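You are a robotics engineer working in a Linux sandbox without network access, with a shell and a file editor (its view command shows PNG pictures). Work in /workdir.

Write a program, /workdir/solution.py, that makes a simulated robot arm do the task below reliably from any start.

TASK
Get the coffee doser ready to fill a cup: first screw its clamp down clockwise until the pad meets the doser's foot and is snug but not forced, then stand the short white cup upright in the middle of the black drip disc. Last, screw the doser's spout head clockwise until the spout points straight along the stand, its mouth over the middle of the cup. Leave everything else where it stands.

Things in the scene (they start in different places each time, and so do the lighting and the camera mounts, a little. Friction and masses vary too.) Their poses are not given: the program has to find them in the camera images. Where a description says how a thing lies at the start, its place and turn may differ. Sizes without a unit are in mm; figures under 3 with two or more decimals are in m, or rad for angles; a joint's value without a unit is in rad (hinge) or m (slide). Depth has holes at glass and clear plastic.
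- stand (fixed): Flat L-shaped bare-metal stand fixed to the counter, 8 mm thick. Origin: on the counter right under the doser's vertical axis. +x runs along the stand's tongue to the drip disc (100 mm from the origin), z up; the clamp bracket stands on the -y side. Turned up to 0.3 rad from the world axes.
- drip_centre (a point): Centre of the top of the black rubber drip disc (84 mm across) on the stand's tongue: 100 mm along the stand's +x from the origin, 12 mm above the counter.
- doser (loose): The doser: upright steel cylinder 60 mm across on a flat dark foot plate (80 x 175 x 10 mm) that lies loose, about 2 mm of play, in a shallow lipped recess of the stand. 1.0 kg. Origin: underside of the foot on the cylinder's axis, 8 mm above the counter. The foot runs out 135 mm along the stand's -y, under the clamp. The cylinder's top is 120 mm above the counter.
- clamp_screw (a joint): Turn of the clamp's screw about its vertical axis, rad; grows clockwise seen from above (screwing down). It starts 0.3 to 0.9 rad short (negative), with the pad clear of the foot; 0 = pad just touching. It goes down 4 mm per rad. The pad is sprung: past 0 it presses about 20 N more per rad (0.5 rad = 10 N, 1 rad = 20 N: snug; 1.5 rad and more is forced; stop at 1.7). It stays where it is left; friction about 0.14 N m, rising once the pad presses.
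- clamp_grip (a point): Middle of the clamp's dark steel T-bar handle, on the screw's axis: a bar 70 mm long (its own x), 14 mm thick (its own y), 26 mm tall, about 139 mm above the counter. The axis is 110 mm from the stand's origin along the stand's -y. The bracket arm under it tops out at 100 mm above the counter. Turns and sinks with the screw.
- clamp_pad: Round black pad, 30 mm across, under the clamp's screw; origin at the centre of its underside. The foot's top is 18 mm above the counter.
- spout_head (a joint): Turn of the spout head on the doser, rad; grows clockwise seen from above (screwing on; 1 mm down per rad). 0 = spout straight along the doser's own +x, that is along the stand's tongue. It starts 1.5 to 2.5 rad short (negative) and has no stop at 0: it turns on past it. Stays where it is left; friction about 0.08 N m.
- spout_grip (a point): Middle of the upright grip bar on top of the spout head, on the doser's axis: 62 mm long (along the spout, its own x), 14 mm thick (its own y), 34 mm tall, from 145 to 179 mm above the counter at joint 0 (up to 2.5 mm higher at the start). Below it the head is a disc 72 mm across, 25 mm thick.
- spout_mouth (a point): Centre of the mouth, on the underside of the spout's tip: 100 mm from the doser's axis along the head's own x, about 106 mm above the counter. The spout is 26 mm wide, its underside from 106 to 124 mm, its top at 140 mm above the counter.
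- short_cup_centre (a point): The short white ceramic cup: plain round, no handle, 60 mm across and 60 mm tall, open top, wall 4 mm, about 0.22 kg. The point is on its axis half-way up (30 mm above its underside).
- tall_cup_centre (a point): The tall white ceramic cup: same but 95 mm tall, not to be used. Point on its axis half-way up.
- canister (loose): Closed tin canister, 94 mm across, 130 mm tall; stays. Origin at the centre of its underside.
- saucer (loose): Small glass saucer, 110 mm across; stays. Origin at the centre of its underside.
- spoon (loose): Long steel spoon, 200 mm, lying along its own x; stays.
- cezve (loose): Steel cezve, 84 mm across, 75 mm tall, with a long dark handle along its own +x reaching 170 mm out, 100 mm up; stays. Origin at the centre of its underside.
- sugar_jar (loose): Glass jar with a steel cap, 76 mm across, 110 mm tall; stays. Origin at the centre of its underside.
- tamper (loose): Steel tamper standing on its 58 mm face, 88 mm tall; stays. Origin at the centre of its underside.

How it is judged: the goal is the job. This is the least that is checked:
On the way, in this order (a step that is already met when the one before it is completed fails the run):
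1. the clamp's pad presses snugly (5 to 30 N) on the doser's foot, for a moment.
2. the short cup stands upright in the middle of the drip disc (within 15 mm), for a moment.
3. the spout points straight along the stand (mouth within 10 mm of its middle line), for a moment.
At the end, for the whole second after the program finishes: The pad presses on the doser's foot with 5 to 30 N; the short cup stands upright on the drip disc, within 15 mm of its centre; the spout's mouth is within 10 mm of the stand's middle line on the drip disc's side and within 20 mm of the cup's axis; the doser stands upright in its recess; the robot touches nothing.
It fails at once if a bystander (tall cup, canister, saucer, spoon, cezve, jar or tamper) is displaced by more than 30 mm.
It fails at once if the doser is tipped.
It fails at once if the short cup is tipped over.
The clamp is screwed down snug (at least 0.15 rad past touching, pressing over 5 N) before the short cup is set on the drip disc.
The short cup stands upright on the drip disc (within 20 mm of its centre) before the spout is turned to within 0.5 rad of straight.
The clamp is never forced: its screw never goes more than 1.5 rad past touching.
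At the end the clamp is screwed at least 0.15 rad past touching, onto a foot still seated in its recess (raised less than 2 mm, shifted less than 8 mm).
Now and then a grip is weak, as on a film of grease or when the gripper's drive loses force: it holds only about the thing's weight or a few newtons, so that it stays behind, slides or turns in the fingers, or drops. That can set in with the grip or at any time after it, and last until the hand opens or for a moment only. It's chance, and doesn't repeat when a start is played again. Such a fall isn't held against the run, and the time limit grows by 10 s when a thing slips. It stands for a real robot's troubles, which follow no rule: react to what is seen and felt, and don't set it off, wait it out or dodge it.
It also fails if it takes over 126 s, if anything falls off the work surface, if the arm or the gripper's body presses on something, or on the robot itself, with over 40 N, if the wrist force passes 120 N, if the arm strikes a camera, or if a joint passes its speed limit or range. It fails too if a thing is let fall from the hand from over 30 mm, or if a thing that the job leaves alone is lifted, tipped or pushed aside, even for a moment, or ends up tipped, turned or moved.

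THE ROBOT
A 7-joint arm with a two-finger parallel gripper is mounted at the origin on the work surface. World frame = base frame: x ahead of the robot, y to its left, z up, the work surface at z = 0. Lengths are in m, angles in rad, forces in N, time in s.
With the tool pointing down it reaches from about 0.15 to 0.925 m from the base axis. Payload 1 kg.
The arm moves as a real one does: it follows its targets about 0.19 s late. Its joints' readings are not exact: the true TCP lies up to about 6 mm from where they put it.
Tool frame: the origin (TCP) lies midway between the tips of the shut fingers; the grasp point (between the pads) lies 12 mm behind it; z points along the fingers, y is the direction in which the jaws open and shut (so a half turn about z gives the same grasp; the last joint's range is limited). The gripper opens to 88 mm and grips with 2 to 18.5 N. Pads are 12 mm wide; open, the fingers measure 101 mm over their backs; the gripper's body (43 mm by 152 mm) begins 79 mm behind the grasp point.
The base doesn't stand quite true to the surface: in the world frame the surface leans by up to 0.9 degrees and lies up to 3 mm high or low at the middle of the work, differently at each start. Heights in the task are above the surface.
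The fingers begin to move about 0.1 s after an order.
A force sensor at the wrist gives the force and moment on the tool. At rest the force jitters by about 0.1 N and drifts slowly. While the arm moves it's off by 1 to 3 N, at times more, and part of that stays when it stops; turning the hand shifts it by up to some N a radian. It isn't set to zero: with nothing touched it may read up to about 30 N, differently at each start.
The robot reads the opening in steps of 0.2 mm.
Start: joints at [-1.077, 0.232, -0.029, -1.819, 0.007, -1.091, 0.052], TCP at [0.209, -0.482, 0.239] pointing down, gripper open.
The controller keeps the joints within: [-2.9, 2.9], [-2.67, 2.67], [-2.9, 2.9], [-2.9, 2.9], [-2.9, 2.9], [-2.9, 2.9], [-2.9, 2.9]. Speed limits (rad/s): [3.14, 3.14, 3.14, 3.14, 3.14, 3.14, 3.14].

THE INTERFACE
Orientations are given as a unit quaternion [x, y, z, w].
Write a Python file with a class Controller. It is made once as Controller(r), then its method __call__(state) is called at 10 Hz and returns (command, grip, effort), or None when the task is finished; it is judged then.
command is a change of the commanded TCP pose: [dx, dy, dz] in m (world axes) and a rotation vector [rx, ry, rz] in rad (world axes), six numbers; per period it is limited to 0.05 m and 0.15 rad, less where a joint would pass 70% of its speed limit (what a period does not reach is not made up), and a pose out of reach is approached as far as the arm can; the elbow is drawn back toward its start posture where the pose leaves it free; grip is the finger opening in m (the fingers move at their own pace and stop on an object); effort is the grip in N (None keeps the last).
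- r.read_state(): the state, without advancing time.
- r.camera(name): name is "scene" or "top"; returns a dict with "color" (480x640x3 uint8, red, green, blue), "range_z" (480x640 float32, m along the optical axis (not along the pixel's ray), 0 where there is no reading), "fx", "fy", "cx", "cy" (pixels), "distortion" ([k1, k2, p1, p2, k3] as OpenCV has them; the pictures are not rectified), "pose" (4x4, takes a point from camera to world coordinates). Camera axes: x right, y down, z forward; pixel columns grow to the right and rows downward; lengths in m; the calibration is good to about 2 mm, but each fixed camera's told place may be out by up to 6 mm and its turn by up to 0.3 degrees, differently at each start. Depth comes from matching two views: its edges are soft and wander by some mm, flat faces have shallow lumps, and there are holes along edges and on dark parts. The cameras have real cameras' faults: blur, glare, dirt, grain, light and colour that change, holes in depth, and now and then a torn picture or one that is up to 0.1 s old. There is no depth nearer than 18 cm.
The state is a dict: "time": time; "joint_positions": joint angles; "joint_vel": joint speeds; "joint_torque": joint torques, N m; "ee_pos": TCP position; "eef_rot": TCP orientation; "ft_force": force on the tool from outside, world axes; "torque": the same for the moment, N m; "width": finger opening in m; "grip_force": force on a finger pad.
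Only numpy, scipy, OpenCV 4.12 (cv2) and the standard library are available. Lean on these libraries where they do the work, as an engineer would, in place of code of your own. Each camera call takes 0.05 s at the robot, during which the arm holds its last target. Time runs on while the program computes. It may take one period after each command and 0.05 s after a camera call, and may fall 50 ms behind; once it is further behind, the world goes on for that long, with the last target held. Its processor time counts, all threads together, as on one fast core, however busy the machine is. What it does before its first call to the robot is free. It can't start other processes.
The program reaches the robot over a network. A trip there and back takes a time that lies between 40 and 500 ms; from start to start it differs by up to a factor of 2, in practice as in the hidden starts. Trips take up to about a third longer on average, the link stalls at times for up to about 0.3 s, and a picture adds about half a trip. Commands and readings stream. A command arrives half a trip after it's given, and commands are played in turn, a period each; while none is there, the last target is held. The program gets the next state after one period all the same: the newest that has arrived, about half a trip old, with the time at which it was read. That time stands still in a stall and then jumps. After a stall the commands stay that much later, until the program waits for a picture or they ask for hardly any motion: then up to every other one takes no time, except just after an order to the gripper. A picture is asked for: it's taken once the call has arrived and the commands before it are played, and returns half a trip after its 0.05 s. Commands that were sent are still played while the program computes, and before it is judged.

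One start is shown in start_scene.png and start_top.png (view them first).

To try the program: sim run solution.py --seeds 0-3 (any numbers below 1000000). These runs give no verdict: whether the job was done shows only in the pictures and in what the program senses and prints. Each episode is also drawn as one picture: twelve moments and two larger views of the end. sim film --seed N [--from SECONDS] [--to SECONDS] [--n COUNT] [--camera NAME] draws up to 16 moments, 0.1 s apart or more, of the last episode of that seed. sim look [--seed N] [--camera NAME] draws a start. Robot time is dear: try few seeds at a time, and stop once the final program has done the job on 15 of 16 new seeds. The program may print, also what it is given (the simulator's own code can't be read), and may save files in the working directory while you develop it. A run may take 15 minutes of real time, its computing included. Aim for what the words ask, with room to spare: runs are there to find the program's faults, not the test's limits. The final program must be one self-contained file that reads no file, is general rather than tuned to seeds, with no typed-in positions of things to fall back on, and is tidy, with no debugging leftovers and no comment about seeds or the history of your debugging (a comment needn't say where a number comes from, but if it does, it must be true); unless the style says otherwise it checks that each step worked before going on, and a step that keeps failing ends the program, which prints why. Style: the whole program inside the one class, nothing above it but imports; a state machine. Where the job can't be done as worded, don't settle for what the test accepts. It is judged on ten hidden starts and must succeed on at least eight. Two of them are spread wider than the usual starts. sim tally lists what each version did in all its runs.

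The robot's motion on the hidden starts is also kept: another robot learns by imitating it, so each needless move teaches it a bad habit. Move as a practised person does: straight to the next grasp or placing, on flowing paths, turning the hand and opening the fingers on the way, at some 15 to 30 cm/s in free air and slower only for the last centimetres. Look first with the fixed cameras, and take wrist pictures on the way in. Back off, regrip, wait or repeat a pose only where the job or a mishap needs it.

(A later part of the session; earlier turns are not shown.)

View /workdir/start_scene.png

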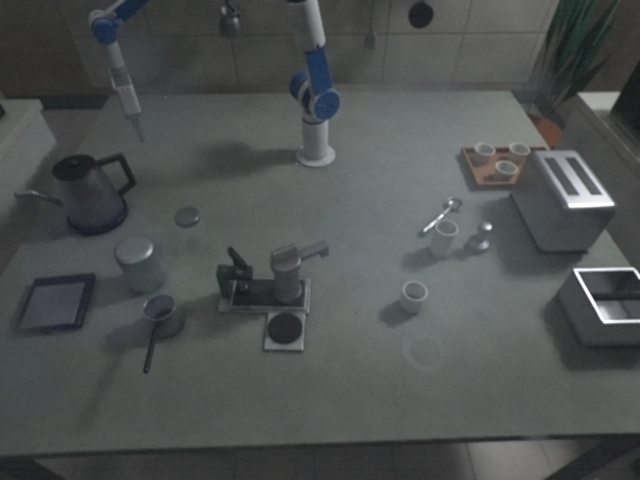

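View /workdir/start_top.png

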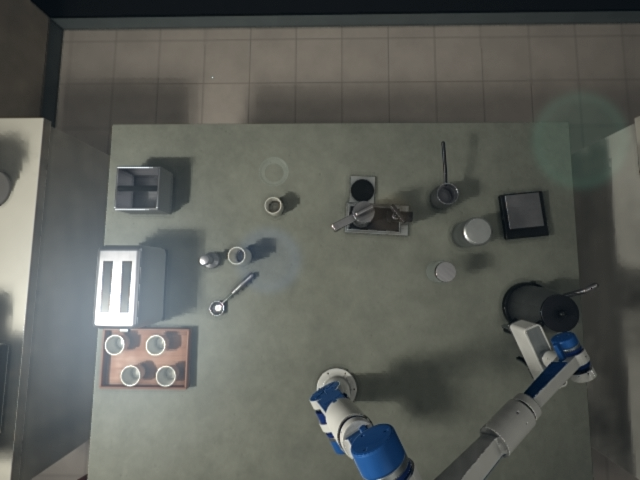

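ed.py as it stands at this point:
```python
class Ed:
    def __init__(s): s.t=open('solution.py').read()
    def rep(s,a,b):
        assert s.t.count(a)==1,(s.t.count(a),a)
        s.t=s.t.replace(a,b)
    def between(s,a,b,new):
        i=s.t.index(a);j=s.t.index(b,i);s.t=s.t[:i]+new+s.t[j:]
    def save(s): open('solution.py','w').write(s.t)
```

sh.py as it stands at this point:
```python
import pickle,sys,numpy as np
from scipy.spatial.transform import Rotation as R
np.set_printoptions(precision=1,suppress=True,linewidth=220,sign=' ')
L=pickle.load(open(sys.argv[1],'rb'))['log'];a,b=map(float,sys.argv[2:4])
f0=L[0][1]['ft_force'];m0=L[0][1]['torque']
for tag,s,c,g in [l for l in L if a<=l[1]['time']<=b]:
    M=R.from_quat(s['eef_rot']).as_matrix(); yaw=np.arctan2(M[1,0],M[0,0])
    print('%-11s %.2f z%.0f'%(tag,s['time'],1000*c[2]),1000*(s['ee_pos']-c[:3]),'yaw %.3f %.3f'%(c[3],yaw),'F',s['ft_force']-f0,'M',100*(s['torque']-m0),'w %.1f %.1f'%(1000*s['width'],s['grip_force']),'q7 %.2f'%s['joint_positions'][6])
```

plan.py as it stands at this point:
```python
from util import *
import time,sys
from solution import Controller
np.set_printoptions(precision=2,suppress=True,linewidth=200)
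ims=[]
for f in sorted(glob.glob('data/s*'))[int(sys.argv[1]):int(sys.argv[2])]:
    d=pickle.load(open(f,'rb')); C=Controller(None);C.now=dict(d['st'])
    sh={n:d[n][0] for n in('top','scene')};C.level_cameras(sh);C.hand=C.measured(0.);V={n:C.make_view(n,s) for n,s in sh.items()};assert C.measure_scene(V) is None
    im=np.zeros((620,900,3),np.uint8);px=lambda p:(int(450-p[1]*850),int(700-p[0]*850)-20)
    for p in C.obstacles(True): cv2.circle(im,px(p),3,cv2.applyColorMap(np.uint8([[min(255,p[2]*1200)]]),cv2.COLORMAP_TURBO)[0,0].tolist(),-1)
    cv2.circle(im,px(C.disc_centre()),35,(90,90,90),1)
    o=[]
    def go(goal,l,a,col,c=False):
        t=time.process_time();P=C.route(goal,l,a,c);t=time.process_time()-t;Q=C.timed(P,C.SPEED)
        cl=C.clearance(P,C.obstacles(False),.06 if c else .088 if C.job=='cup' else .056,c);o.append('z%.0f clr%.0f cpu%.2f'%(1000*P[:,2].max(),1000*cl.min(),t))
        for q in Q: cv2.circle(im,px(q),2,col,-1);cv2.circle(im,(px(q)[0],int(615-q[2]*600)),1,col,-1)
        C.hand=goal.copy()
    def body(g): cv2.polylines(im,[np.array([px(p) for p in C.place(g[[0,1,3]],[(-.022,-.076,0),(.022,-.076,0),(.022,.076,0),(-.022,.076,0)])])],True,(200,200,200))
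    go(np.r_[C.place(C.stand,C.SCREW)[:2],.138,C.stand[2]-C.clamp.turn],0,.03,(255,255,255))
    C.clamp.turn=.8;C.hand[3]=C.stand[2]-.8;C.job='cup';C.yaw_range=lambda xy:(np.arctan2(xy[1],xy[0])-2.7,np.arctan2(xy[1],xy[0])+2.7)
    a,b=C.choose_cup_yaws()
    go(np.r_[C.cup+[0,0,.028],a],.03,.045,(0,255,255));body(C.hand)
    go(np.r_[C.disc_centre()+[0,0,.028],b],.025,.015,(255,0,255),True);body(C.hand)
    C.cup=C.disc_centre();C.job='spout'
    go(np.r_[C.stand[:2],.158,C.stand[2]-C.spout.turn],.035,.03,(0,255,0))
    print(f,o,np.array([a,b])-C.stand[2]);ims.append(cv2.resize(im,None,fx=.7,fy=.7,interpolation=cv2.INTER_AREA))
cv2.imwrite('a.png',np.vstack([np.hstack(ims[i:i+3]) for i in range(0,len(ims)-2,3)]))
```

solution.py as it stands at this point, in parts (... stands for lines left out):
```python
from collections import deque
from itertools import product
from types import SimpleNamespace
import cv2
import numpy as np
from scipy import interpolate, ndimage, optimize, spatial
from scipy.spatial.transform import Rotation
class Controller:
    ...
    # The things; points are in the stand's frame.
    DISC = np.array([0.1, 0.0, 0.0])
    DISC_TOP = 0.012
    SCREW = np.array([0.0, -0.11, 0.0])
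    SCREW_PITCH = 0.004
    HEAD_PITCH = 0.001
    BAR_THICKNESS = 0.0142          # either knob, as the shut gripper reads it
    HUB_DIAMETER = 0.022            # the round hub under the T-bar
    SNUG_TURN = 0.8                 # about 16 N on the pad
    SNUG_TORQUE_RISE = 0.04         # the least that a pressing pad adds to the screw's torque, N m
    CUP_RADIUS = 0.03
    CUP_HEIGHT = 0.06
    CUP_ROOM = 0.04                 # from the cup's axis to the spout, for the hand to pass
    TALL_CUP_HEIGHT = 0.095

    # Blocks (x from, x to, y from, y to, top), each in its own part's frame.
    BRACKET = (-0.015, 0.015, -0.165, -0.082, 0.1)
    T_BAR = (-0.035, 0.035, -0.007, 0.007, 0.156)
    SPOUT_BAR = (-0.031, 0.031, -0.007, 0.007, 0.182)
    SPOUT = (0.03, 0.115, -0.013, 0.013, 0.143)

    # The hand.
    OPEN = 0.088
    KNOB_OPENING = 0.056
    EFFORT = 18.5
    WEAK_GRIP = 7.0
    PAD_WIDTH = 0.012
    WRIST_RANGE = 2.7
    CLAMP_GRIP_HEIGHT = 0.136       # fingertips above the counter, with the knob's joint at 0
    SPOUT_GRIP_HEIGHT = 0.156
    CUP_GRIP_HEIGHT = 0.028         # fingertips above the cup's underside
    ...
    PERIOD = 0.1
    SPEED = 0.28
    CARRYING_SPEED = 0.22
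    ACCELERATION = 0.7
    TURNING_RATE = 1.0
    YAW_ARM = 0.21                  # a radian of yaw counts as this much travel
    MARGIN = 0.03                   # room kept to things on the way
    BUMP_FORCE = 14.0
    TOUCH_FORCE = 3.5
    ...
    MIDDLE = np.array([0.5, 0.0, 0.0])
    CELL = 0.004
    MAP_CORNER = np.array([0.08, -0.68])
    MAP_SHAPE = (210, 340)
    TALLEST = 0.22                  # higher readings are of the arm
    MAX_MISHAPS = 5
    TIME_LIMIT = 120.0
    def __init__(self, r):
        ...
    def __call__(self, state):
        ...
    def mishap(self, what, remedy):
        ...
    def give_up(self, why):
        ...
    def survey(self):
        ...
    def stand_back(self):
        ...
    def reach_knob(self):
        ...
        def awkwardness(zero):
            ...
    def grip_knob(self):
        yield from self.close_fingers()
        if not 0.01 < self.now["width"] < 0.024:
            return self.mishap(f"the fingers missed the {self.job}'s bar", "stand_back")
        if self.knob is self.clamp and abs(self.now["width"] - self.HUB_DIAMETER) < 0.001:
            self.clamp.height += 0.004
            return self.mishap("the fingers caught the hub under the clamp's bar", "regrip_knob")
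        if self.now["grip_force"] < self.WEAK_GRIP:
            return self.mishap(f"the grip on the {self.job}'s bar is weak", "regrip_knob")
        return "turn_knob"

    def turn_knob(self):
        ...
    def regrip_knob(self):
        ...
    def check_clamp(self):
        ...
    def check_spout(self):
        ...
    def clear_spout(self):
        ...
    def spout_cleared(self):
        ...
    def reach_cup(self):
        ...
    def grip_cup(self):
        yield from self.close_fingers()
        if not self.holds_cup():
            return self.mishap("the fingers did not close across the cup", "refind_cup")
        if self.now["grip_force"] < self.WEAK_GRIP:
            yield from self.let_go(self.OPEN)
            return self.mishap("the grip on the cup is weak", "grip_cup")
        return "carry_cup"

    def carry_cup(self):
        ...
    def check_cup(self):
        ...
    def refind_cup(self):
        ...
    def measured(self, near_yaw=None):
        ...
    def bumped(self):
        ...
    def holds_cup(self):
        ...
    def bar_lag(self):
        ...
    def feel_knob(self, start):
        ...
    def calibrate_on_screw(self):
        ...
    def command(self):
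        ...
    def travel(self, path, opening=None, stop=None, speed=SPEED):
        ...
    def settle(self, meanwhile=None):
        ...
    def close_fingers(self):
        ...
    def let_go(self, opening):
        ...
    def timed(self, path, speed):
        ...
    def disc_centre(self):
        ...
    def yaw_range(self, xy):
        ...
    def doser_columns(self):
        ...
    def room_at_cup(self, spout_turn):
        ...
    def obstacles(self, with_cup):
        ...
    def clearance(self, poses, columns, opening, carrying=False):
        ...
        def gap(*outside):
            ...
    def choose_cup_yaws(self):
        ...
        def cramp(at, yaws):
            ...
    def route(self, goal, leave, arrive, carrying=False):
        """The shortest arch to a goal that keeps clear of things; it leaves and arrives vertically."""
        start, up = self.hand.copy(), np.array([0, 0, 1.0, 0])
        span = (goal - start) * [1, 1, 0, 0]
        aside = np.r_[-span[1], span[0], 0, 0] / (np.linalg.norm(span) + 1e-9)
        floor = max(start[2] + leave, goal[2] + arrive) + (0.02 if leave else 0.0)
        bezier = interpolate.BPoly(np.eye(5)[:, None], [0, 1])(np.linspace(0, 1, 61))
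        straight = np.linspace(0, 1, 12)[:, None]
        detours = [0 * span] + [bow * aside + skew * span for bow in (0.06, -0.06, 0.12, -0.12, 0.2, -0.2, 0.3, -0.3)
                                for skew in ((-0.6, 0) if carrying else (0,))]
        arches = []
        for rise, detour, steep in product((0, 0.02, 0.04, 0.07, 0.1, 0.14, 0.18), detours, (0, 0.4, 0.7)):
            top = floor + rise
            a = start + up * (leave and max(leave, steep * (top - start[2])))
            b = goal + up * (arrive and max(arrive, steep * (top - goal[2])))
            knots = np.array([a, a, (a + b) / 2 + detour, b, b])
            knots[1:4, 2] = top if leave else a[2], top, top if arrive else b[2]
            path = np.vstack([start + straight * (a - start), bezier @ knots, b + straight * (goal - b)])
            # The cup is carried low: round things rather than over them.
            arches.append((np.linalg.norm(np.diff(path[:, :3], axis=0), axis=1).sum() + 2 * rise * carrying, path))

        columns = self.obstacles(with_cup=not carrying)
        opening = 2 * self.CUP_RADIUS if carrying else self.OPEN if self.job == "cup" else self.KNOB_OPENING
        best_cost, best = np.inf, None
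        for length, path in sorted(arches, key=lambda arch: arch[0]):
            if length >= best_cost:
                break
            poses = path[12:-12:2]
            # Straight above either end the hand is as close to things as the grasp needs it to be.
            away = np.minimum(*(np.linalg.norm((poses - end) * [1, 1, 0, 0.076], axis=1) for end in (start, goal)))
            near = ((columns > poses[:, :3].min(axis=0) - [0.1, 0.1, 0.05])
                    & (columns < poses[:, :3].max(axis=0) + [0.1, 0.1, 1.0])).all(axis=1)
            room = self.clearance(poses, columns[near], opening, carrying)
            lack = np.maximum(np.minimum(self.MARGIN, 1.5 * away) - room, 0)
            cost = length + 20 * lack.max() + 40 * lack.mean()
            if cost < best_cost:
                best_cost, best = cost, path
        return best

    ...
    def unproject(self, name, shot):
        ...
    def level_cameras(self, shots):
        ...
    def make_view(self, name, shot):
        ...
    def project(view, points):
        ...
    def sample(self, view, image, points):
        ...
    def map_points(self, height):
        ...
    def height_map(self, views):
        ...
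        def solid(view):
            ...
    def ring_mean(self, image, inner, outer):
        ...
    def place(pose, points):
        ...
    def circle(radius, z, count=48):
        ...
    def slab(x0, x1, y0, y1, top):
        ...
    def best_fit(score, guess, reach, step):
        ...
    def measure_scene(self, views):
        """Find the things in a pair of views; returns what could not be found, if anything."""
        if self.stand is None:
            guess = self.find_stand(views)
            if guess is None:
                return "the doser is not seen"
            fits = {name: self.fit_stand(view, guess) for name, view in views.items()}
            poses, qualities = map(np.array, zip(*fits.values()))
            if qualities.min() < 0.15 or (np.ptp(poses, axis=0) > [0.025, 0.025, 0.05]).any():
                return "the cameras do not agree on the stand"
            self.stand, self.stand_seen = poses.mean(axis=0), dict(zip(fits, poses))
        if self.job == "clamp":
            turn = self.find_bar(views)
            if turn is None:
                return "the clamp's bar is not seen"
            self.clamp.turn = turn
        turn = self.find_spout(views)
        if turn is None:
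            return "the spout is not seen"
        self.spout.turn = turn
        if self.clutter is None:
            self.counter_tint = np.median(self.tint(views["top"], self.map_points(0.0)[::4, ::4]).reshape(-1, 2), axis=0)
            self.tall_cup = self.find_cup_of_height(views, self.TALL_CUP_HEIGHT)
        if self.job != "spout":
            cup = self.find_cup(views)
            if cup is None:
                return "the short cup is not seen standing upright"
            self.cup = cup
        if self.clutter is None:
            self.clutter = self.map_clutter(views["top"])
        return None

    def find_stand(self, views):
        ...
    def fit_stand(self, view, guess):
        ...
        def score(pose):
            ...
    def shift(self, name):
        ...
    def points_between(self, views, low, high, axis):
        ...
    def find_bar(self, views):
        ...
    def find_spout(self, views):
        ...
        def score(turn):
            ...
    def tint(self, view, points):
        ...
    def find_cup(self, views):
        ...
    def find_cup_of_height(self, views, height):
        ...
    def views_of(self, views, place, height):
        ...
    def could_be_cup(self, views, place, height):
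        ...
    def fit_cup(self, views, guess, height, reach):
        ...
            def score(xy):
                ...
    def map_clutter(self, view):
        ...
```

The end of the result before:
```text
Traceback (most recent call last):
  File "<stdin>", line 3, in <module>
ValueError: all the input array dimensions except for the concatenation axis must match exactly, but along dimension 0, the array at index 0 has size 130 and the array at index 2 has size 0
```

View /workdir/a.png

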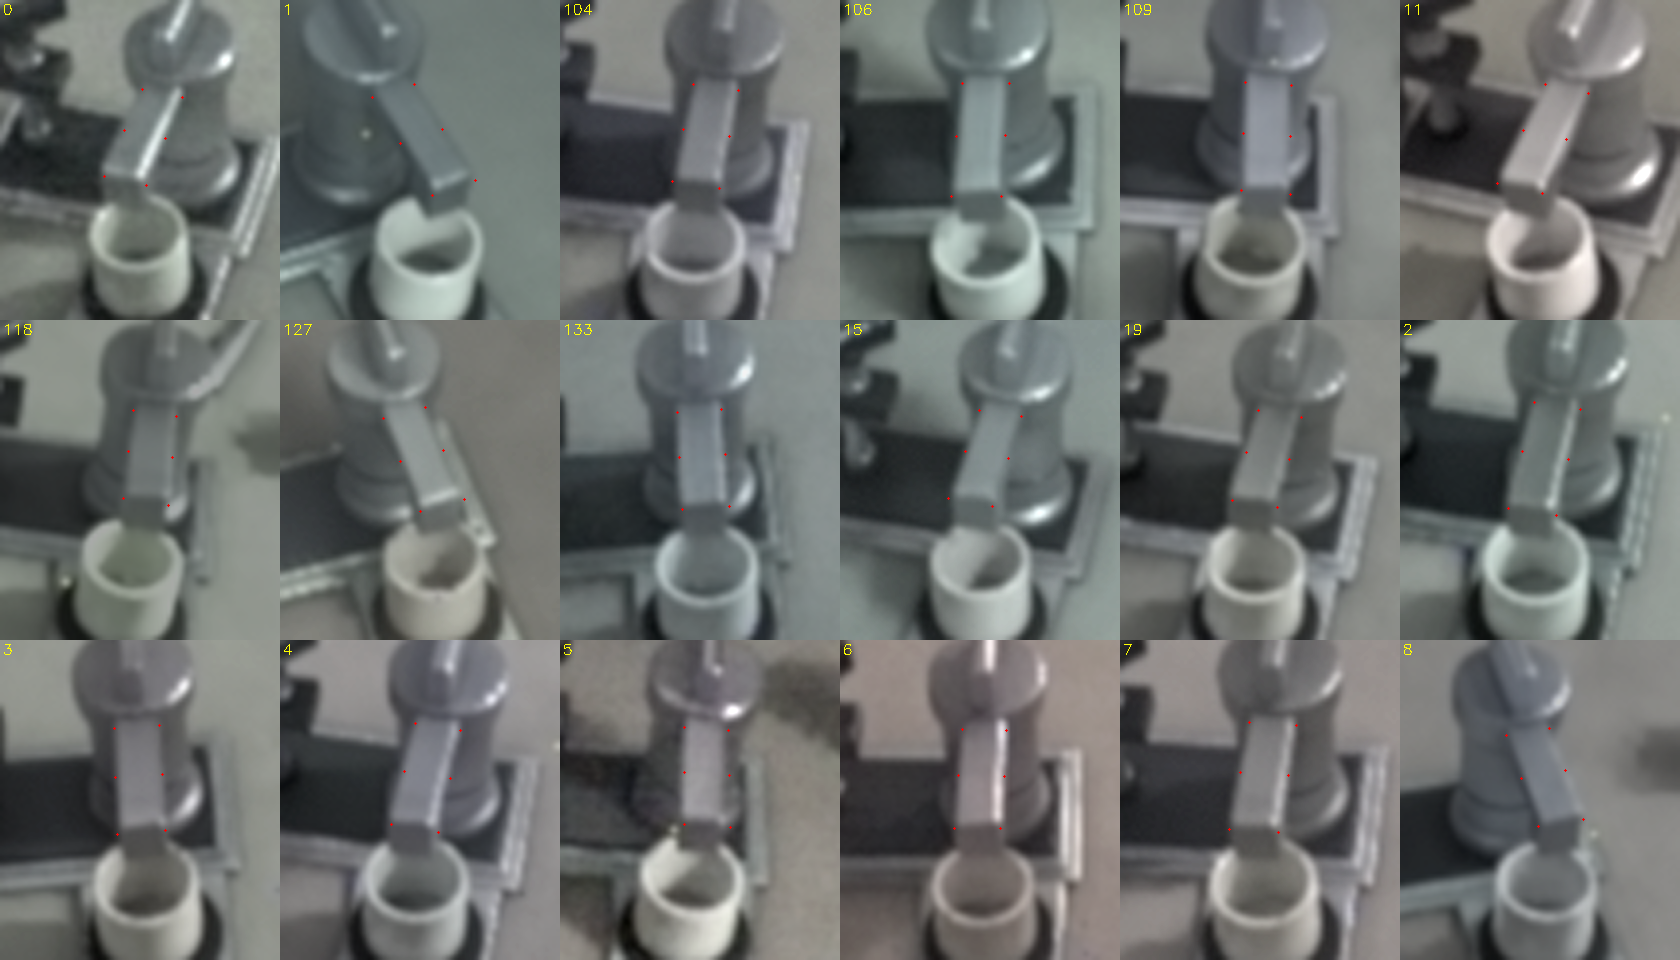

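```bash
cd /workdir; python3 - <<'E'
from ed import Ed
e=Ed()
e.rep("HUB_DIAMETER = 0.022 ","HUB_DIAMETER = 0.024 ")
e.between('''        if not 0.01 < self.now["width"] < 0.024:''','''        if self.now["grip_force"] < self.WEAK_GRIP:
            return self.mishap(f"the grip on the {self.job}''','''        on_hub = self.knob is self.clamp and -0.004 < self.now["width"] - self.HUB_DIAMETER < 0.001
        if on_hub and self.clamp.height < self.CLAMP_GRIP_HEIGHT + 0.006:
            self.clamp.height += 0.004
            return self.mishap("the fingers caught the hub under the clamp's bar", "regrip_knob")
        if self.now["width"] < 0.01 or self.bar_lag() > 0.25:
            return self.mishap(f"the fingers did not close flat on the {self.job}'s bar", "stand_back")
''')
e.rep("    TALL_CUP_HEIGHT = 0.095\n","    TALL_CUP_HEIGHT = 0.095\n    SAUCER_RADIUS = 0.055\n    SAUCER_HEIGHT = 0.025\n")
e.rep('self.map_clutter(views["top"])','np.vstack([self.map_clutter(views["top"]), self.map_saucer(views)])')
e.t+='''
    def map_saucer(self, views):
        """The glass saucer as columns; it shows as a ring without depth in both views."""
        ring = 0
        for name, view in views.items():
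            holes = np.isnan(view.points[..., 2]).astype(np.float32)
            holes = self.sample(view, holes, self.map_points(self.SAUCER_HEIGHT / 2) + self.shift(name))
            ring += self.ring_mean(holes, 0.038, 0.05) - self.ring_mean(holes, 0.064, 0.075)
        if ring.max() < 0.5 * len(views):
            return np.empty((0, 3))
        centre = np.r_[np.array(np.unravel_index(ring.argmax(), ring.shape)) * self.CELL + self.MAP_CORNER, 0]
        return np.vstack([self.circle(share * self.SAUCER_RADIUS, self.SAUCER_HEIGHT, 24) for share in (0.5, 1)]) + centre
'''
e.rep('''            cost = length + 20 * lack.max() + 40 * lack.mean()
''','''            cost = length + 20 * lack.max() + 40 * lack.mean()
            if carrying:
                cost += np.mean(below.query(poses[:, :2])[0] < self.CUP_RADIUS + 0.005)
''')
e.rep('''        best_cost, best = np.inf, None
''','''        below = spatial.KDTree(columns[:, :2])
        best_cost, best = np.inf, None
''')
e.rep("poses[:, :3].min(axis=0) - [0.1, 0.1, 0.05])","poses[:, :3].min(axis=0) - [0.1, 0.1, 0.06])")
e.save()
E
sed -i "s/    print(f,o,np.array/    print(f,len(C.map_saucer(V)),C.map_saucer(V).mean(0)[:2],o,np.array/; s/^cv2.imwrite('a.png'.*/ims=[ims[i] for i in(2,3,4,7,12,15,17,21,22,25,29,31,38,41,59)];&/" plan.py; python3 plan.py 0 60 | awk '{print $1,$2,$3,$4,$5,$9,$10,$11,$12,$13,$14}'
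```

View /workdir/a.png

```text
data/s000.pkl 48 [0.74 0.29] ['z240 clr32 cpu0.02', 'z72 clr34 cpu0.03', 'z219
data/s001.pkl 48 [0.78 0.3 ] 'z216 clr32 cpu0.03', 'z72 clr33 cpu0.02',
data/s002.pkl 48 [0.7 0.26] ['z246 clr31 cpu0.03', 'z93 clr31 cpu0.17', 'z219
data/s003.pkl 48 [0.75 0.29] ['z244 clr30 cpu0.03', 'z137 clr30 cpu0.09', 'z219
data/s004.pkl 48 [0.72 0.23] ['z233 clr29 cpu0.03', 'z93 clr30 cpu0.15', 'z219
data/s005.pkl 48 [0.75 0.29] ['z244 clr28 cpu0.03', 'z73 clr28 cpu0.04', 'z219
data/s006.pkl 48 [0.76 0.3 ] 'z199 clr31 cpu0.02', 'z72 clr21 cpu0.02',
data/s007.pkl 48 [0.74 0.26] ['z245 clr34 cpu0.03', 'z90 clr31 cpu0.06', 'z219
data/s008.pkl 48 [0.78 0.23] ['z235 clr33 cpu0.01', 'z72 clr22 cpu0.02', 'z219
data/s009.pkl 48 [0.75 0.27] ['z233 clr30 cpu0.02', 'z90 clr21 cpu0.03', 'z219
data/s010.pkl 48 [0.75 0.25] ['z239 clr30 cpu0.02', 'z90 clr30 cpu0.05', 'z219
data/s011.pkl 48 [0.74 0.24] ['z236 clr30 cpu0.03', 'z72 clr34 cpu0.05', 'z219
data/s012.pkl 48 [0.74 0.24] ['z240 clr31 cpu0.04', 'z90 clr26 cpu0.19', 'z219
data/s013.pkl 48 [0.69 0.25] ['z239 clr24 cpu0.02', 'z90 clr20 cpu0.05', 'z219
data/s014.pkl 48 [0.78 0.28] ['z238 clr31 cpu0.02', 'z72 clr20 cpu0.01', 'z219
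data/s015.pkl 48 [0.77 0.27] ['z247 clr30 cpu0.03', 'z141 clr25 cpu0.18', 'z219
data/s016.pkl 48 [0.78 0.21] ['z235 clr32 cpu0.02', 'z72 clr21 cpu0.02', 'z219
data/s017.pkl 48 [0.75 0.28] ['z245 clr33 cpu0.03', 'z90 clr34 cpu0.05', 'z219
data/s018.pkl 48 [0.74 0.24] ['z245 clr32 cpu0.03', 'z72 clr29 cpu0.03', 'z219
data/s019.pkl 48 [0.69 0.27] ['z245 clr30 cpu0.02', 'z109 clr27 cpu0.10', 'z219
data/s100.pkl 48 [0.71 0.23] ['z235 clr30 cpu0.02', 'z137 clr21 cpu0.17', 'z219
data/s101.pkl 48 [0.78 0.28] ['z239 clr30 cpu0.01', 'z90 clr23 cpu0.02', 'z219
data/s102.pkl 48 [0.66 0.36] ['z243 clr32 cpu0.01', 'z72 clr30 cpu0.02', 'z219
data/s103.pkl 48 [0.72 0.22] ['z243 clr32 cpu0.04', 'z137 clr31 cpu0.15', 'z219
data/s104.pkl 48 [0.73 0.28] ['z239 clr27 cpu0.01', 'z73 clr20 cpu0.02', 'z219
data/s105.pkl 48 [0.75 0.26] ['z234 clr31 cpu0.02', 'z164 clr21 cpu0.19', 'z219
data/s106.pkl 48 [0.72 0.2 ] 'z242 clr23 cpu0.04', 'z72 clr22 cpu0.04',
data/s107.pkl 48 [0.72 0.22] ['z234 clr30 cpu0.04', 'z72 clr21 cpu0.01', 'z219
data/s108.pkl 48 [0.77 0.2 ] 'z216 clr30 cpu0.02', 'z72 clr31 cpu0.01',
data/s109.pkl 48 [0.7 0.29] ['z231 clr29 cpu0.03', 'z208 clr30 cpu0.29', 'z219
data/s110.pkl 48 [0.77 0.21] ['z243 clr30 cpu0.03', 'z72 clr22 cpu0.02', 'z219
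data/s111.pkl 48 [0.7 0.26] ['z232 clr31 cpu0.03', 'z93 clr20 cpu0.06', 'z219
data/s112.pkl 48 [0.76 0.23] ['z237 clr30 cpu0.02', 'z72 clr20 cpu0.02', 'z219
data/s113.pkl 48 [0.73 0.26] ['z240 clr30 cpu0.03', 'z73 clr29 cpu0.03', 'z219
data/s114.pkl 48 [0.72 0.26] ['z234 clr32 cpu0.03', 'z72 clr26 cpu0.03', 'z219
data/s115.pkl 48 [0.69 0.28] ['z235 clr33 cpu0.03', 'z90 clr27 cpu0.07', 'z219
data/s116.pkl 48 [0.78 0.25] ['z240 clr32 cpu0.01', 'z72 clr21 cpu0.01', 'z219
data/s117.pkl 48 [0.71 0.22] ['z242 clr34 cpu0.03', 'z90 clr31 cpu0.06', 'z219
data/s118.pkl 48 [0.73 0.23] ['z241 clr12 cpu0.02', 'z72 clr4 cpu0.11', 'z219
data/s119.pkl 48 [0.72 0.23] ['z239 clr27 cpu0.02', 'z93 clr22 cpu0.07', 'z219
data/s120.pkl 48 [0.75 0.26] ['z232 clr30 cpu0.02', 'z72 clr34 cpu0.02', 'z219
data/s121.pkl 48 [0.74 0.23] ['z240 clr29 cpu0.02', 'z90 clr29 cpu0.03', 'z219
data/s122.pkl 48 [0.72 0.2 ] 'z216 clr30 cpu0.02', 'z90 clr34 cpu0.04',
data/s123.pkl 48 [0.72 0.24] ['z237 clr29 cpu0.03', 'z107 clr28 cpu0.10', 'z219
data/s124.pkl 48 [0.72 0.23] ['z237 clr29 cpu0.02', 'z90 clr29 cpu0.14', 'z219
data/s125.pkl 48 [0.7 0.2] ['z241 clr29 cpu0.03', 'z90 clr29 cpu0.16', 'z219
data/s126.pkl 48 [0.72 0.27] ['z233 clr32 cpu0.04', 'z90 clr26 cpu0.10', 'z219
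data/s127.pkl 48 [0.71 0.26] ['z241 clr34 cpu0.02', 'z72 clr34 cpu0.02', 'z219
data/s128.pkl 48 [0.72 0.24] ['z238 clr25 cpu0.03', 'z73 clr21 cpu0.03', 'z219
data/s129.pkl 48 [0.7 0.28] ['z243 clr30 cpu0.04', 'z72 clr26 cpu0.05', 'z219
data/s130.pkl 48 [0.74 0.22] ['z241 clr30 cpu0.03', 'z90 clr21 cpu0.10', 'z219
data/s131.pkl 48 [0.72 0.28] ['z239 clr30 cpu0.02', 'z90 clr34 cpu0.05', 'z219
data/s132.pkl 48 [0.75 0.24] ['z240 clr32 cpu0.03', 'z72 clr31 cpu0.04', 'z219
data/s133.pkl 48 [0.77 0.27] ['z238 clr27 cpu0.02', 'z141 clr21 cpu0.10', 'z219
data/s134.pkl 48 [0.7 0.23] ['z238 clr33 cpu0.02', 'z90 clr27 cpu0.06', 'z219
data/s135.pkl 48 [0.76 0.27] ['z230 clr33 cpu0.02', 'z72 clr34 cpu0.02', 'z219
data/s136.pkl 48 [0.74 0.28] ['z241 clr32 cpu0.03', 'z72 clr34 cpu0.04', 'z219
data/s137.pkl 48 [0.74 0.24] ['z235 clr30 cpu0.03', 'z134 clr28 cpu0.11', 'z219
data/s138.pkl 48 [0.73 0.24] ['z233 clr32 cpu0.02', 'z90 clr31 cpu0.03', 'z219
data/s139.pkl 48 [0.77 0.28] ['z235 clr29 cpu0.02', 'z72 clr21 cpu0.02', 'z219
```

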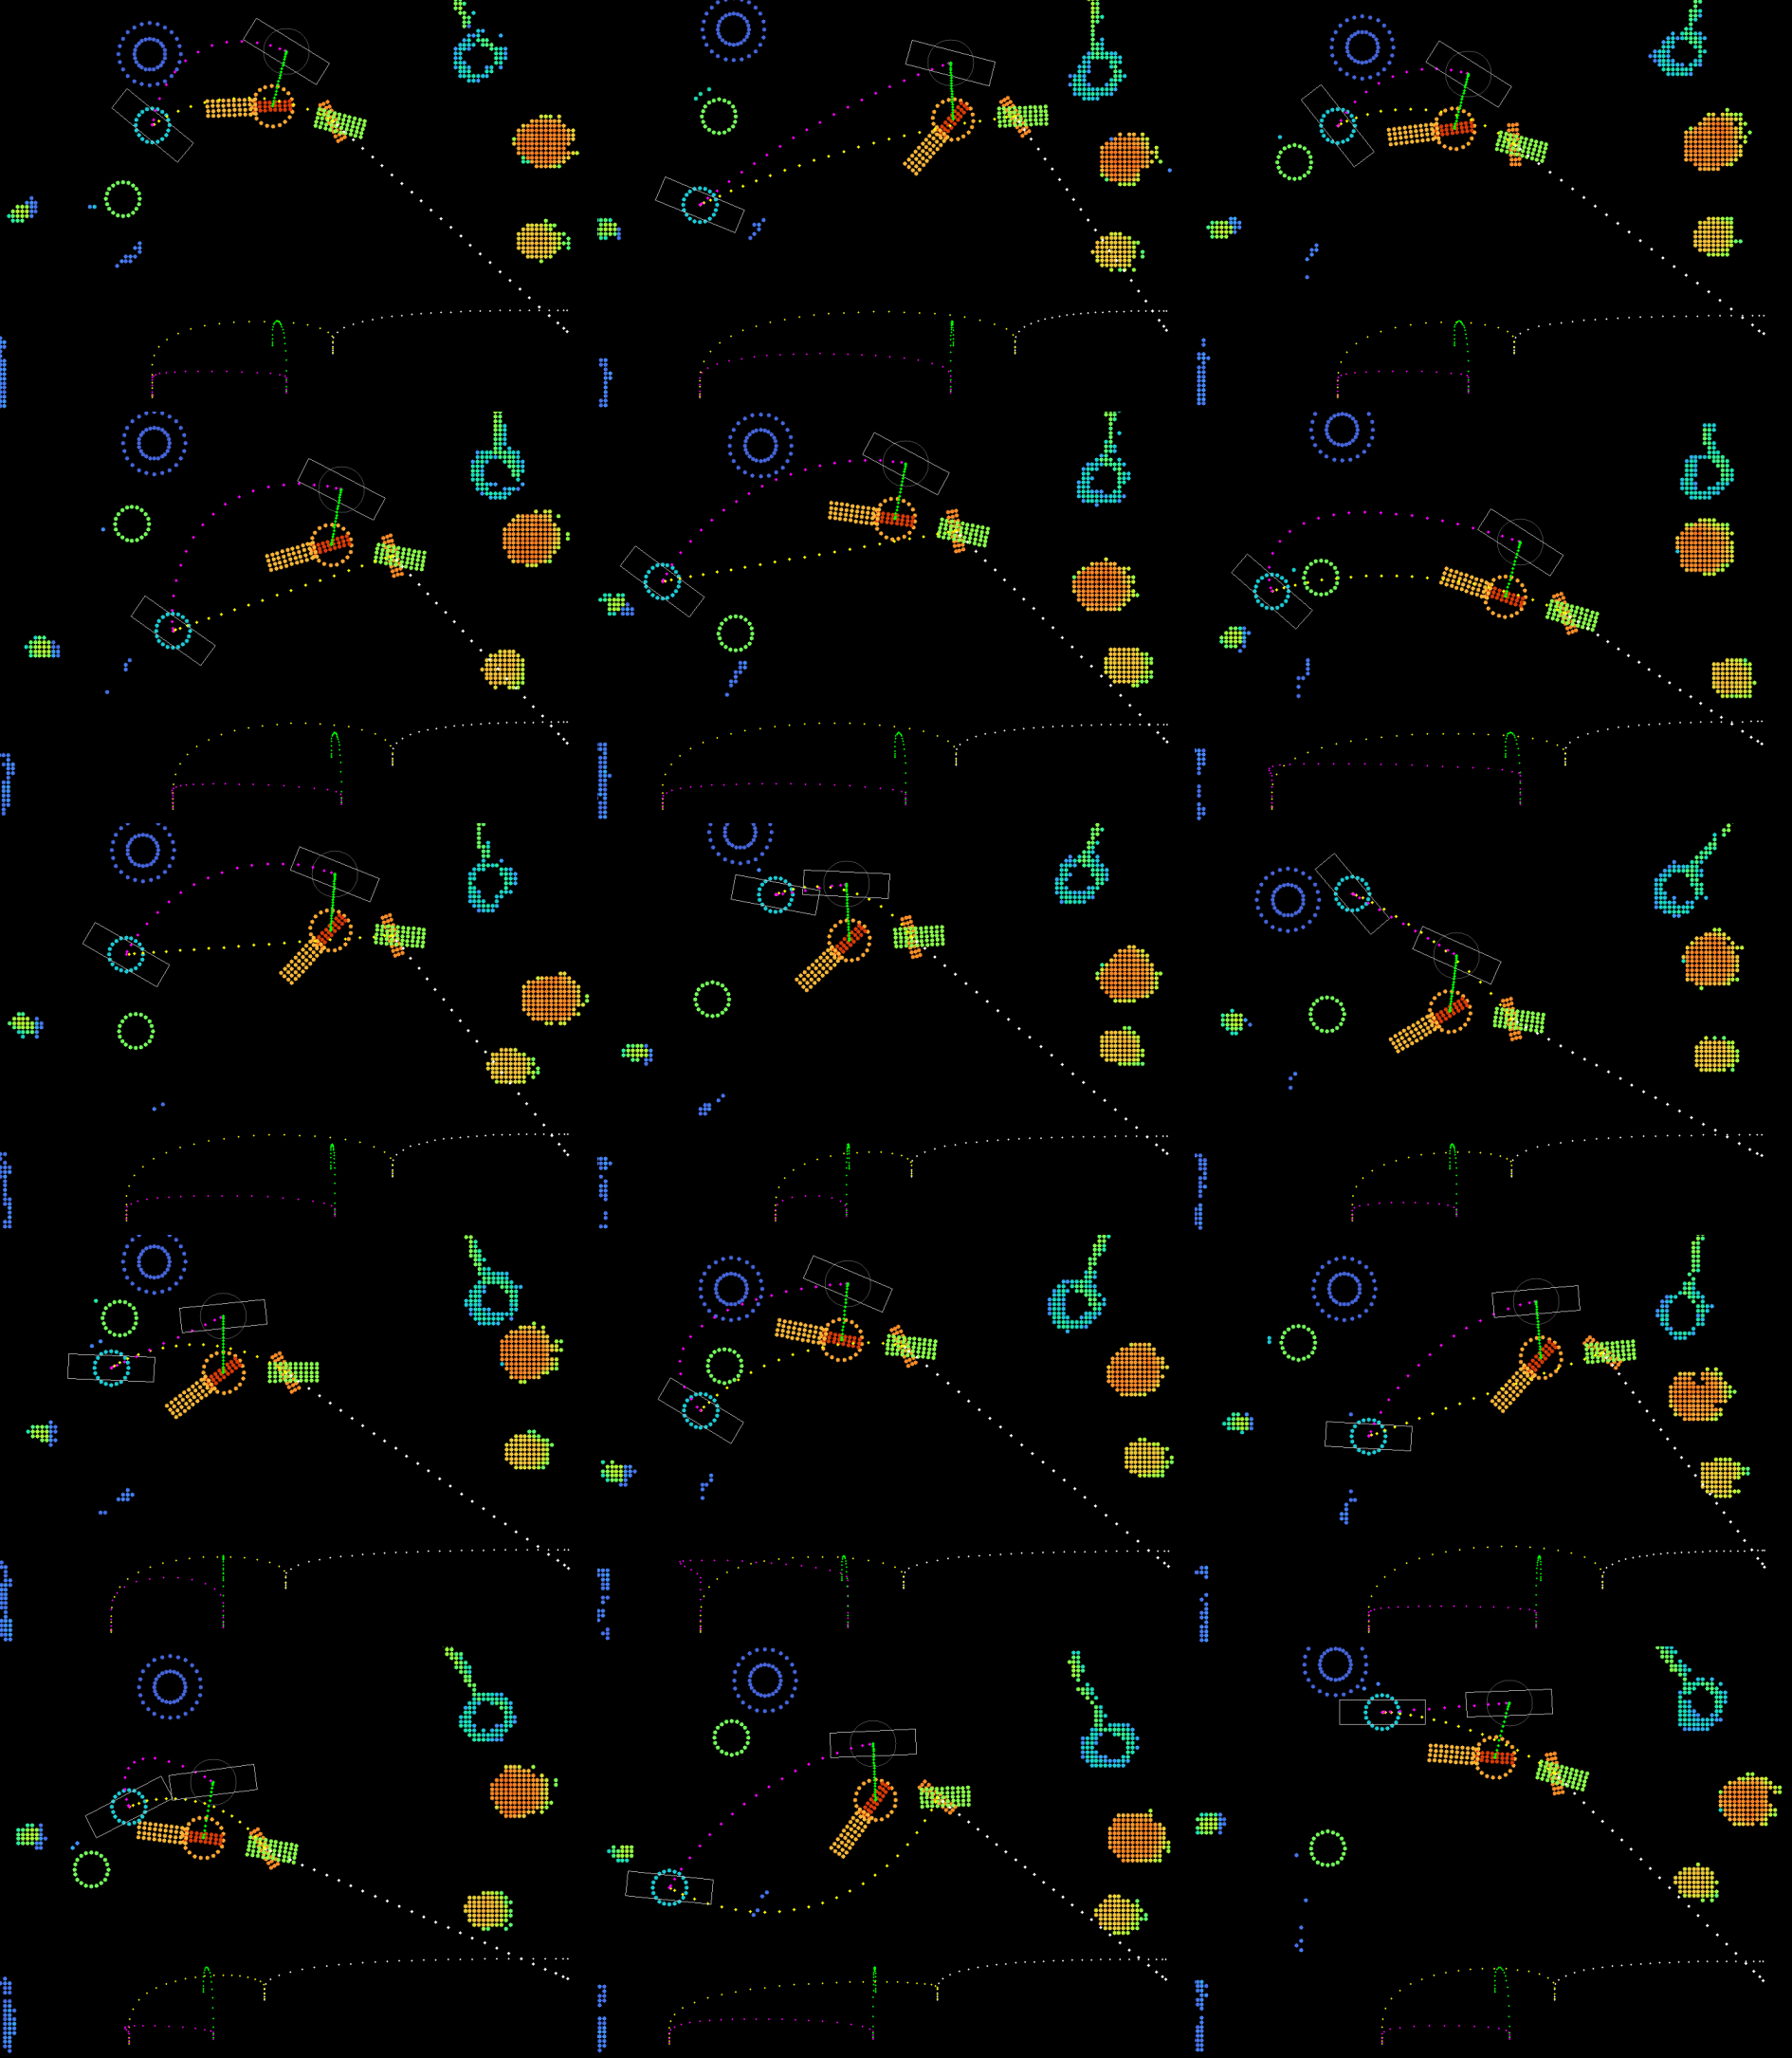

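```bash
cd /workdir; python3 - <<'E'
from ed import Ed
e=Ed()
e.rep("cost = length + 20 * lack.max() + 40 * lack.mean()","cost = length + 1600 * lack.max() ** 2 + 3000 * (lack ** 2).mean()")
e.rep("cost += np.mean(below","cost += 0.4 * np.mean(below")
e.between("            # The cup is carried low","        columns = self.obstacles(with_cup=not",'''            length = np.linalg.norm(np.diff(path[:, :3], axis=0), axis=1).sum()
            # Straight is best, and the cup is carried low: round things rather than over them.
            arches.append((length + 0.3 * np.linalg.norm(detour) + 2 * rise * carrying, path))

''')
e.rep("for length, path in sorted(arches","for effort, path in sorted(arches")
e.rep("if length >= best_cost","if effort >= best_cost")
e.rep("cost = length + 1600","cost = effort + 1600")
e.save()
E
python3 plan.py 0 60 | grep -o "'z.*'" | tr -d "'," | awk '{printf "%s %s %s %s | ",$4,$5,$7,$8; if(NR%5==0)print ""}'
bash goi.sh 12 "DROP=0;FAULTS={}
class Controller(Controller):
    off=True;so=True
    def __init__(s,r):
        super().__init__(r); s.clamp.height=.128
    def disc_centre(s):
        return super().disc_centre()+([.009,.011,0] if s.state=='carry_cup' and s.mishaps['cup']==0 else 0)
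    def turn_knob(s):
        if s.job=='spout' and s.so:
            s.so=False; s.knob_zero+=.15
        return (yield from super().turn_knob())
"; bash goi.sh 17 "DROP=15;FAULTS={('cup','carry_cup'):11}"
```

```text
z216 clr27 z72 clr27 | z218 clr29 z72 clr33 | z242 clr35 z93 clr31 | z242 clr29 z137 clr30 | z216 clr27 z90 clr28 | 
z216 clr27 z72 clr28 | z242 clr31 z72 clr21 | z242 clr34 z90 clr24 | z199 clr33 z72 clr22 | z216 clr29 z73 clr21 | 
z216 clr30 z73 clr25 | z242 clr33 z90 clr29 | z242 clr31 z90 clr26 | z216 clr24 z90 clr20 | z216 clr31 z72 clr20 | 
z242 clr31 z141 clr25 | z216 clr29 z72 clr21 | z242 clr33 z73 clr25 | z242 clr34 z72 clr29 | z216 clr29 z90 clr25 | 
z242 clr31 z90 clr21 | z216 clr28 z73 clr23 | z199 clr32 z72 clr30 | z242 clr32 z90 clr22 | z216 clr27 z72 clr20 | 
z216 clr28 z164 clr21 | z242 clr23 z72 clr22 | z216 clr28 z72 clr21 | z216 clr30 z72 clr31 | z242 clr37 z170 clr28 | 
z242 clr30 z72 clr22 | z242 clr31 z93 clr20 | z242 clr30 z72 clr20 | z242 clr30 z72 clr28 | z242 clr31 z72 clr26 | 
z242 clr33 z90 clr27 | z199 clr32 z72 clr21 | z242 clr34 z90 clr25 | z218 clr12 z72 clr4 | z216 clr27 z72 clr22 | 
z216 clr28 z72 clr27 | z242 clr29 z90 clr29 | z216 clr27 z72 clr27 | z242 clr32 z90 clr25 | z242 clr29 z90 clr29 | 
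z242 clr29 z90 clr29 | z242 clr34 z90 clr26 | z216 clr28 z72 clr27 | z216 clr25 z72 clr21 | z242 clr30 z72 clr26 | 
z242 clr30 z72 clr21 | z216 clr28 z90 clr28 | z216 clr27 z72 clr27 | z216 clr27 z112 clr21 | z242 clr33 z90 clr27 | 
z216 clr33 z72 clr34 | z216 clr29 z73 clr27 | z242 clr30 z134 clr28 | z216 clr28 z90 clr31 | z216 clr29 z72 clr21 | 
seed 12: ran (38.08 s, 0.62 s of it while the program computed)
  peaks : {'wrist_N': 15.56, 'joint_speed': 0.37}
  printed:
    5.2 s: the fingers caught the hub under the clamp's bar; next: regrip_knob
    Clamp snug: 0.79 rad past touching, torque up by 0.12 N m.
    18.3 s: the cup stands 17 mm from the disc's middle; next: reach_cup
    Cup on the disc: 1.8 mm from its middle.
    30.9 s: the spout is -0.14 rad off straight; next: reach_knob
    Spout straight: -0.009 rad by the hand, 0.001 rad by the camera.
    reach_knob@0.0 grip_knob@4.5 regrip_knob@5.2 grip_knob@5.8 turn_knob@6.7 check_clamp@8.9 reach_cup@9.1 grip_cup@12.6 carry_cup@13.4 check_cup@18.1 reach_cup@18.3 grip_cup@20.2 carry_cup@21.1 check_cup@23.3 reach_knob@23.6 grip_knob@26.4 turn_knob@27.3 check_spout@29.9 reach_knob@30.9 grip_knob@33.1 turn_knob@34.0 check_spout@35.0 done@36.1
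    offset [-2.8  0.1  0. ] stand [ 0.61   0.002 -0.196] 
seed 12 drawn, picture: /workdir/pics/film_88_12.png
1 run

seed 17: ran (25.71 s, 1.14 s of it while the program computed)
  peaks : {'wrist_N': 4.55, 'joint_speed': 0.27}
  printed:
    Clamp snug: 0.79 rad past touching, torque up by 0.11 N m.
    inject ('cup', 'carry_cup') 12.3333
    13.2 s: the cup slipped from the fingers; next: refind_cup
    20.6 s: the short cup is not seen standing upright; next: survey
    21.4 s: the short cup is not seen standing upright; next: survey
    22.4 s: the short cup is not seen standing upright; next: survey
    23.3 s: the short cup is not seen standing upright; next: survey
    Stopped at the cup: the short cup is not seen standing upright, and the step has failed 6 times.
    reach_knob@0.0 grip_knob@4.1 turn_knob@4.9 check_clamp@7.1 reach_cup@7.4 grip_cup@10.5 carry_cup@11.2 refind_cup@13.2 stand_back@14.7 survey@19.6 failed@24.2
    offset [-1.7 -1.3  0. ] stand [ 0.61  -0.057 -0.08 ] 
seed 17 drawn, picture: /workdir/pics/film_89_17.png
1 run
```

```bash
cd /workdir; python3 sh.py data/r17.pkl 12.3 13.6 | cut -c1-140; sim film --seed 17 --from 12.5 --to 13.6 --n 12; sim tally | tail -3; f=$(ls -t pics/part_*_17.png | head -1); python3 - $f <<'E'
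import cv2,sys,numpy as np
im=cv2.imread(sys.argv[1]);print(im.shape);H=im.shape[0]//3;W=im.shape[1]//4
if im.shape[0]==1200: H,W,R,Cn=300,400,4,3
else: R,Cn=3,4
T=[im[r*H+int(.38*H):r*H+int(.8*H),c*W+int(.4*W):c*W+int(.8*W)] for r in range(R) for c in range(Cn)]
cv2.imwrite('c.png',cv2.resize(np.vstack([np.hstack(T[i:i+4]) for i in(0,4,8)]),None,fx=3.4,fy=3.4,interpolation=cv2.INTER_CUBIC))
E
```

View /workdir/c.png

```text
carry_cup   12.33 z77 [-79.7  79.8  -3.2] yaw -0.476 -0.511 F [ 0.2 -1.3 -2.3] M [ 11.5   2.2  22.2] w 59.1 18.1 q7 1.05
carry_cup   12.43 z78 [-76.5  86.   -2.4] yaw -0.469 -0.508 F [-0.9 -2.  -3.9] M [10.  -0.  21.1] w 59.1 18.1 q7 1.02
carry_cup   12.53 z78 [-69.1  89.   -1.3] yaw -0.461 -0.503 F [-1.9 -0.2 -2. ] M [ 9.4 -0.3 22.2] w 59.1 18.1 q7 0.98
carry_cup   12.62 z78 [-65.   95.4  -0.6] yaw -0.454 -0.498 F [-2.4 -0.8 -2.3] M [ 7.1 -1.4 22.1] w 59.7 2.0 q7 0.95
carry_cup   12.72 z77 [-57.9  99.7   0.4] yaw -0.446 -0.492 F [ 0.1  0.7  1.7] M [  8.3   0.9  21.9] w 61.0 0.0 q7 0.92
carry_cup   12.83 z77 [-47.4 100.9   2.4] yaw -0.439 -0.483 F [ 0.9  1.4  0.6] M [ 9.6 -0.3 23.1] w 65.6 0.0 q7 0.88
carry_cup   12.93 z77 [-39.9 104.1   3.1] yaw -0.431 -0.476 F [-2.2  0.3  0.9] M [ 8.8 -0.7 22.8] w 66.0 0.0 q7 0.84
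carry_cup   13.03 z76 [-33.2 108.3   3.7] yaw -0.424 -0.469 F [ 1.4 -0.1  1.4] M [  8.8   0.2  23.2] w 66.0 0.0 q7 0.81
carry_cup   13.07 z76 [-29.8 120.    4.3] yaw -0.417 -0.466 F [-1.3 -1.   1.6] M [10.  -1.2 23.9] w 66.0 0.0 q7 0.79
refind_cup  13.22 z76 [-17.3  90.7   4.2] yaw -0.417 -0.454 F [ 0.5 -0.4  1.3] M [ 9.1 -0.6 22.4] w 48.6 0.0 q7 0.73
refind_cup  13.32 z76 [-10.6  70.5   4. ] yaw -0.417 -0.447 F [-1.1 -0.7  0.6] M [ 9.9 -0.8 23.4] w 30.5 0.0 q7 0.70
refind_cup  13.43 z76 [-5.1 48.1  3.6] yaw -0.417 -0.439 F [-1.8 -0.4  0.5] M [ 8.8 -0.3 23.6] w 10.3 0.0 q7 0.66
refind_cup  13.50 z78 [-2.5 34.2  0.5] yaw -0.417 -0.434 F [-0.6 -0.2  1.2] M [  8.6   0.   23.3] w 2.6 0.0 q7 0.63
picture: /workdir/pics/part_5_17.png
version 16, dev.py: 1 runs, on seeds 12; peak wrist force 16 N, highest fall 0 mm, largest shift of a thing to be left alone 0 mm
version 17, dev.py: 1 runs, on seeds 17; peak wrist force 4 N, highest fall 22 mm, largest shift of a thing to be left alone 12 mm
The program as it stands hasn't run.
(675, 1200, 3)
```

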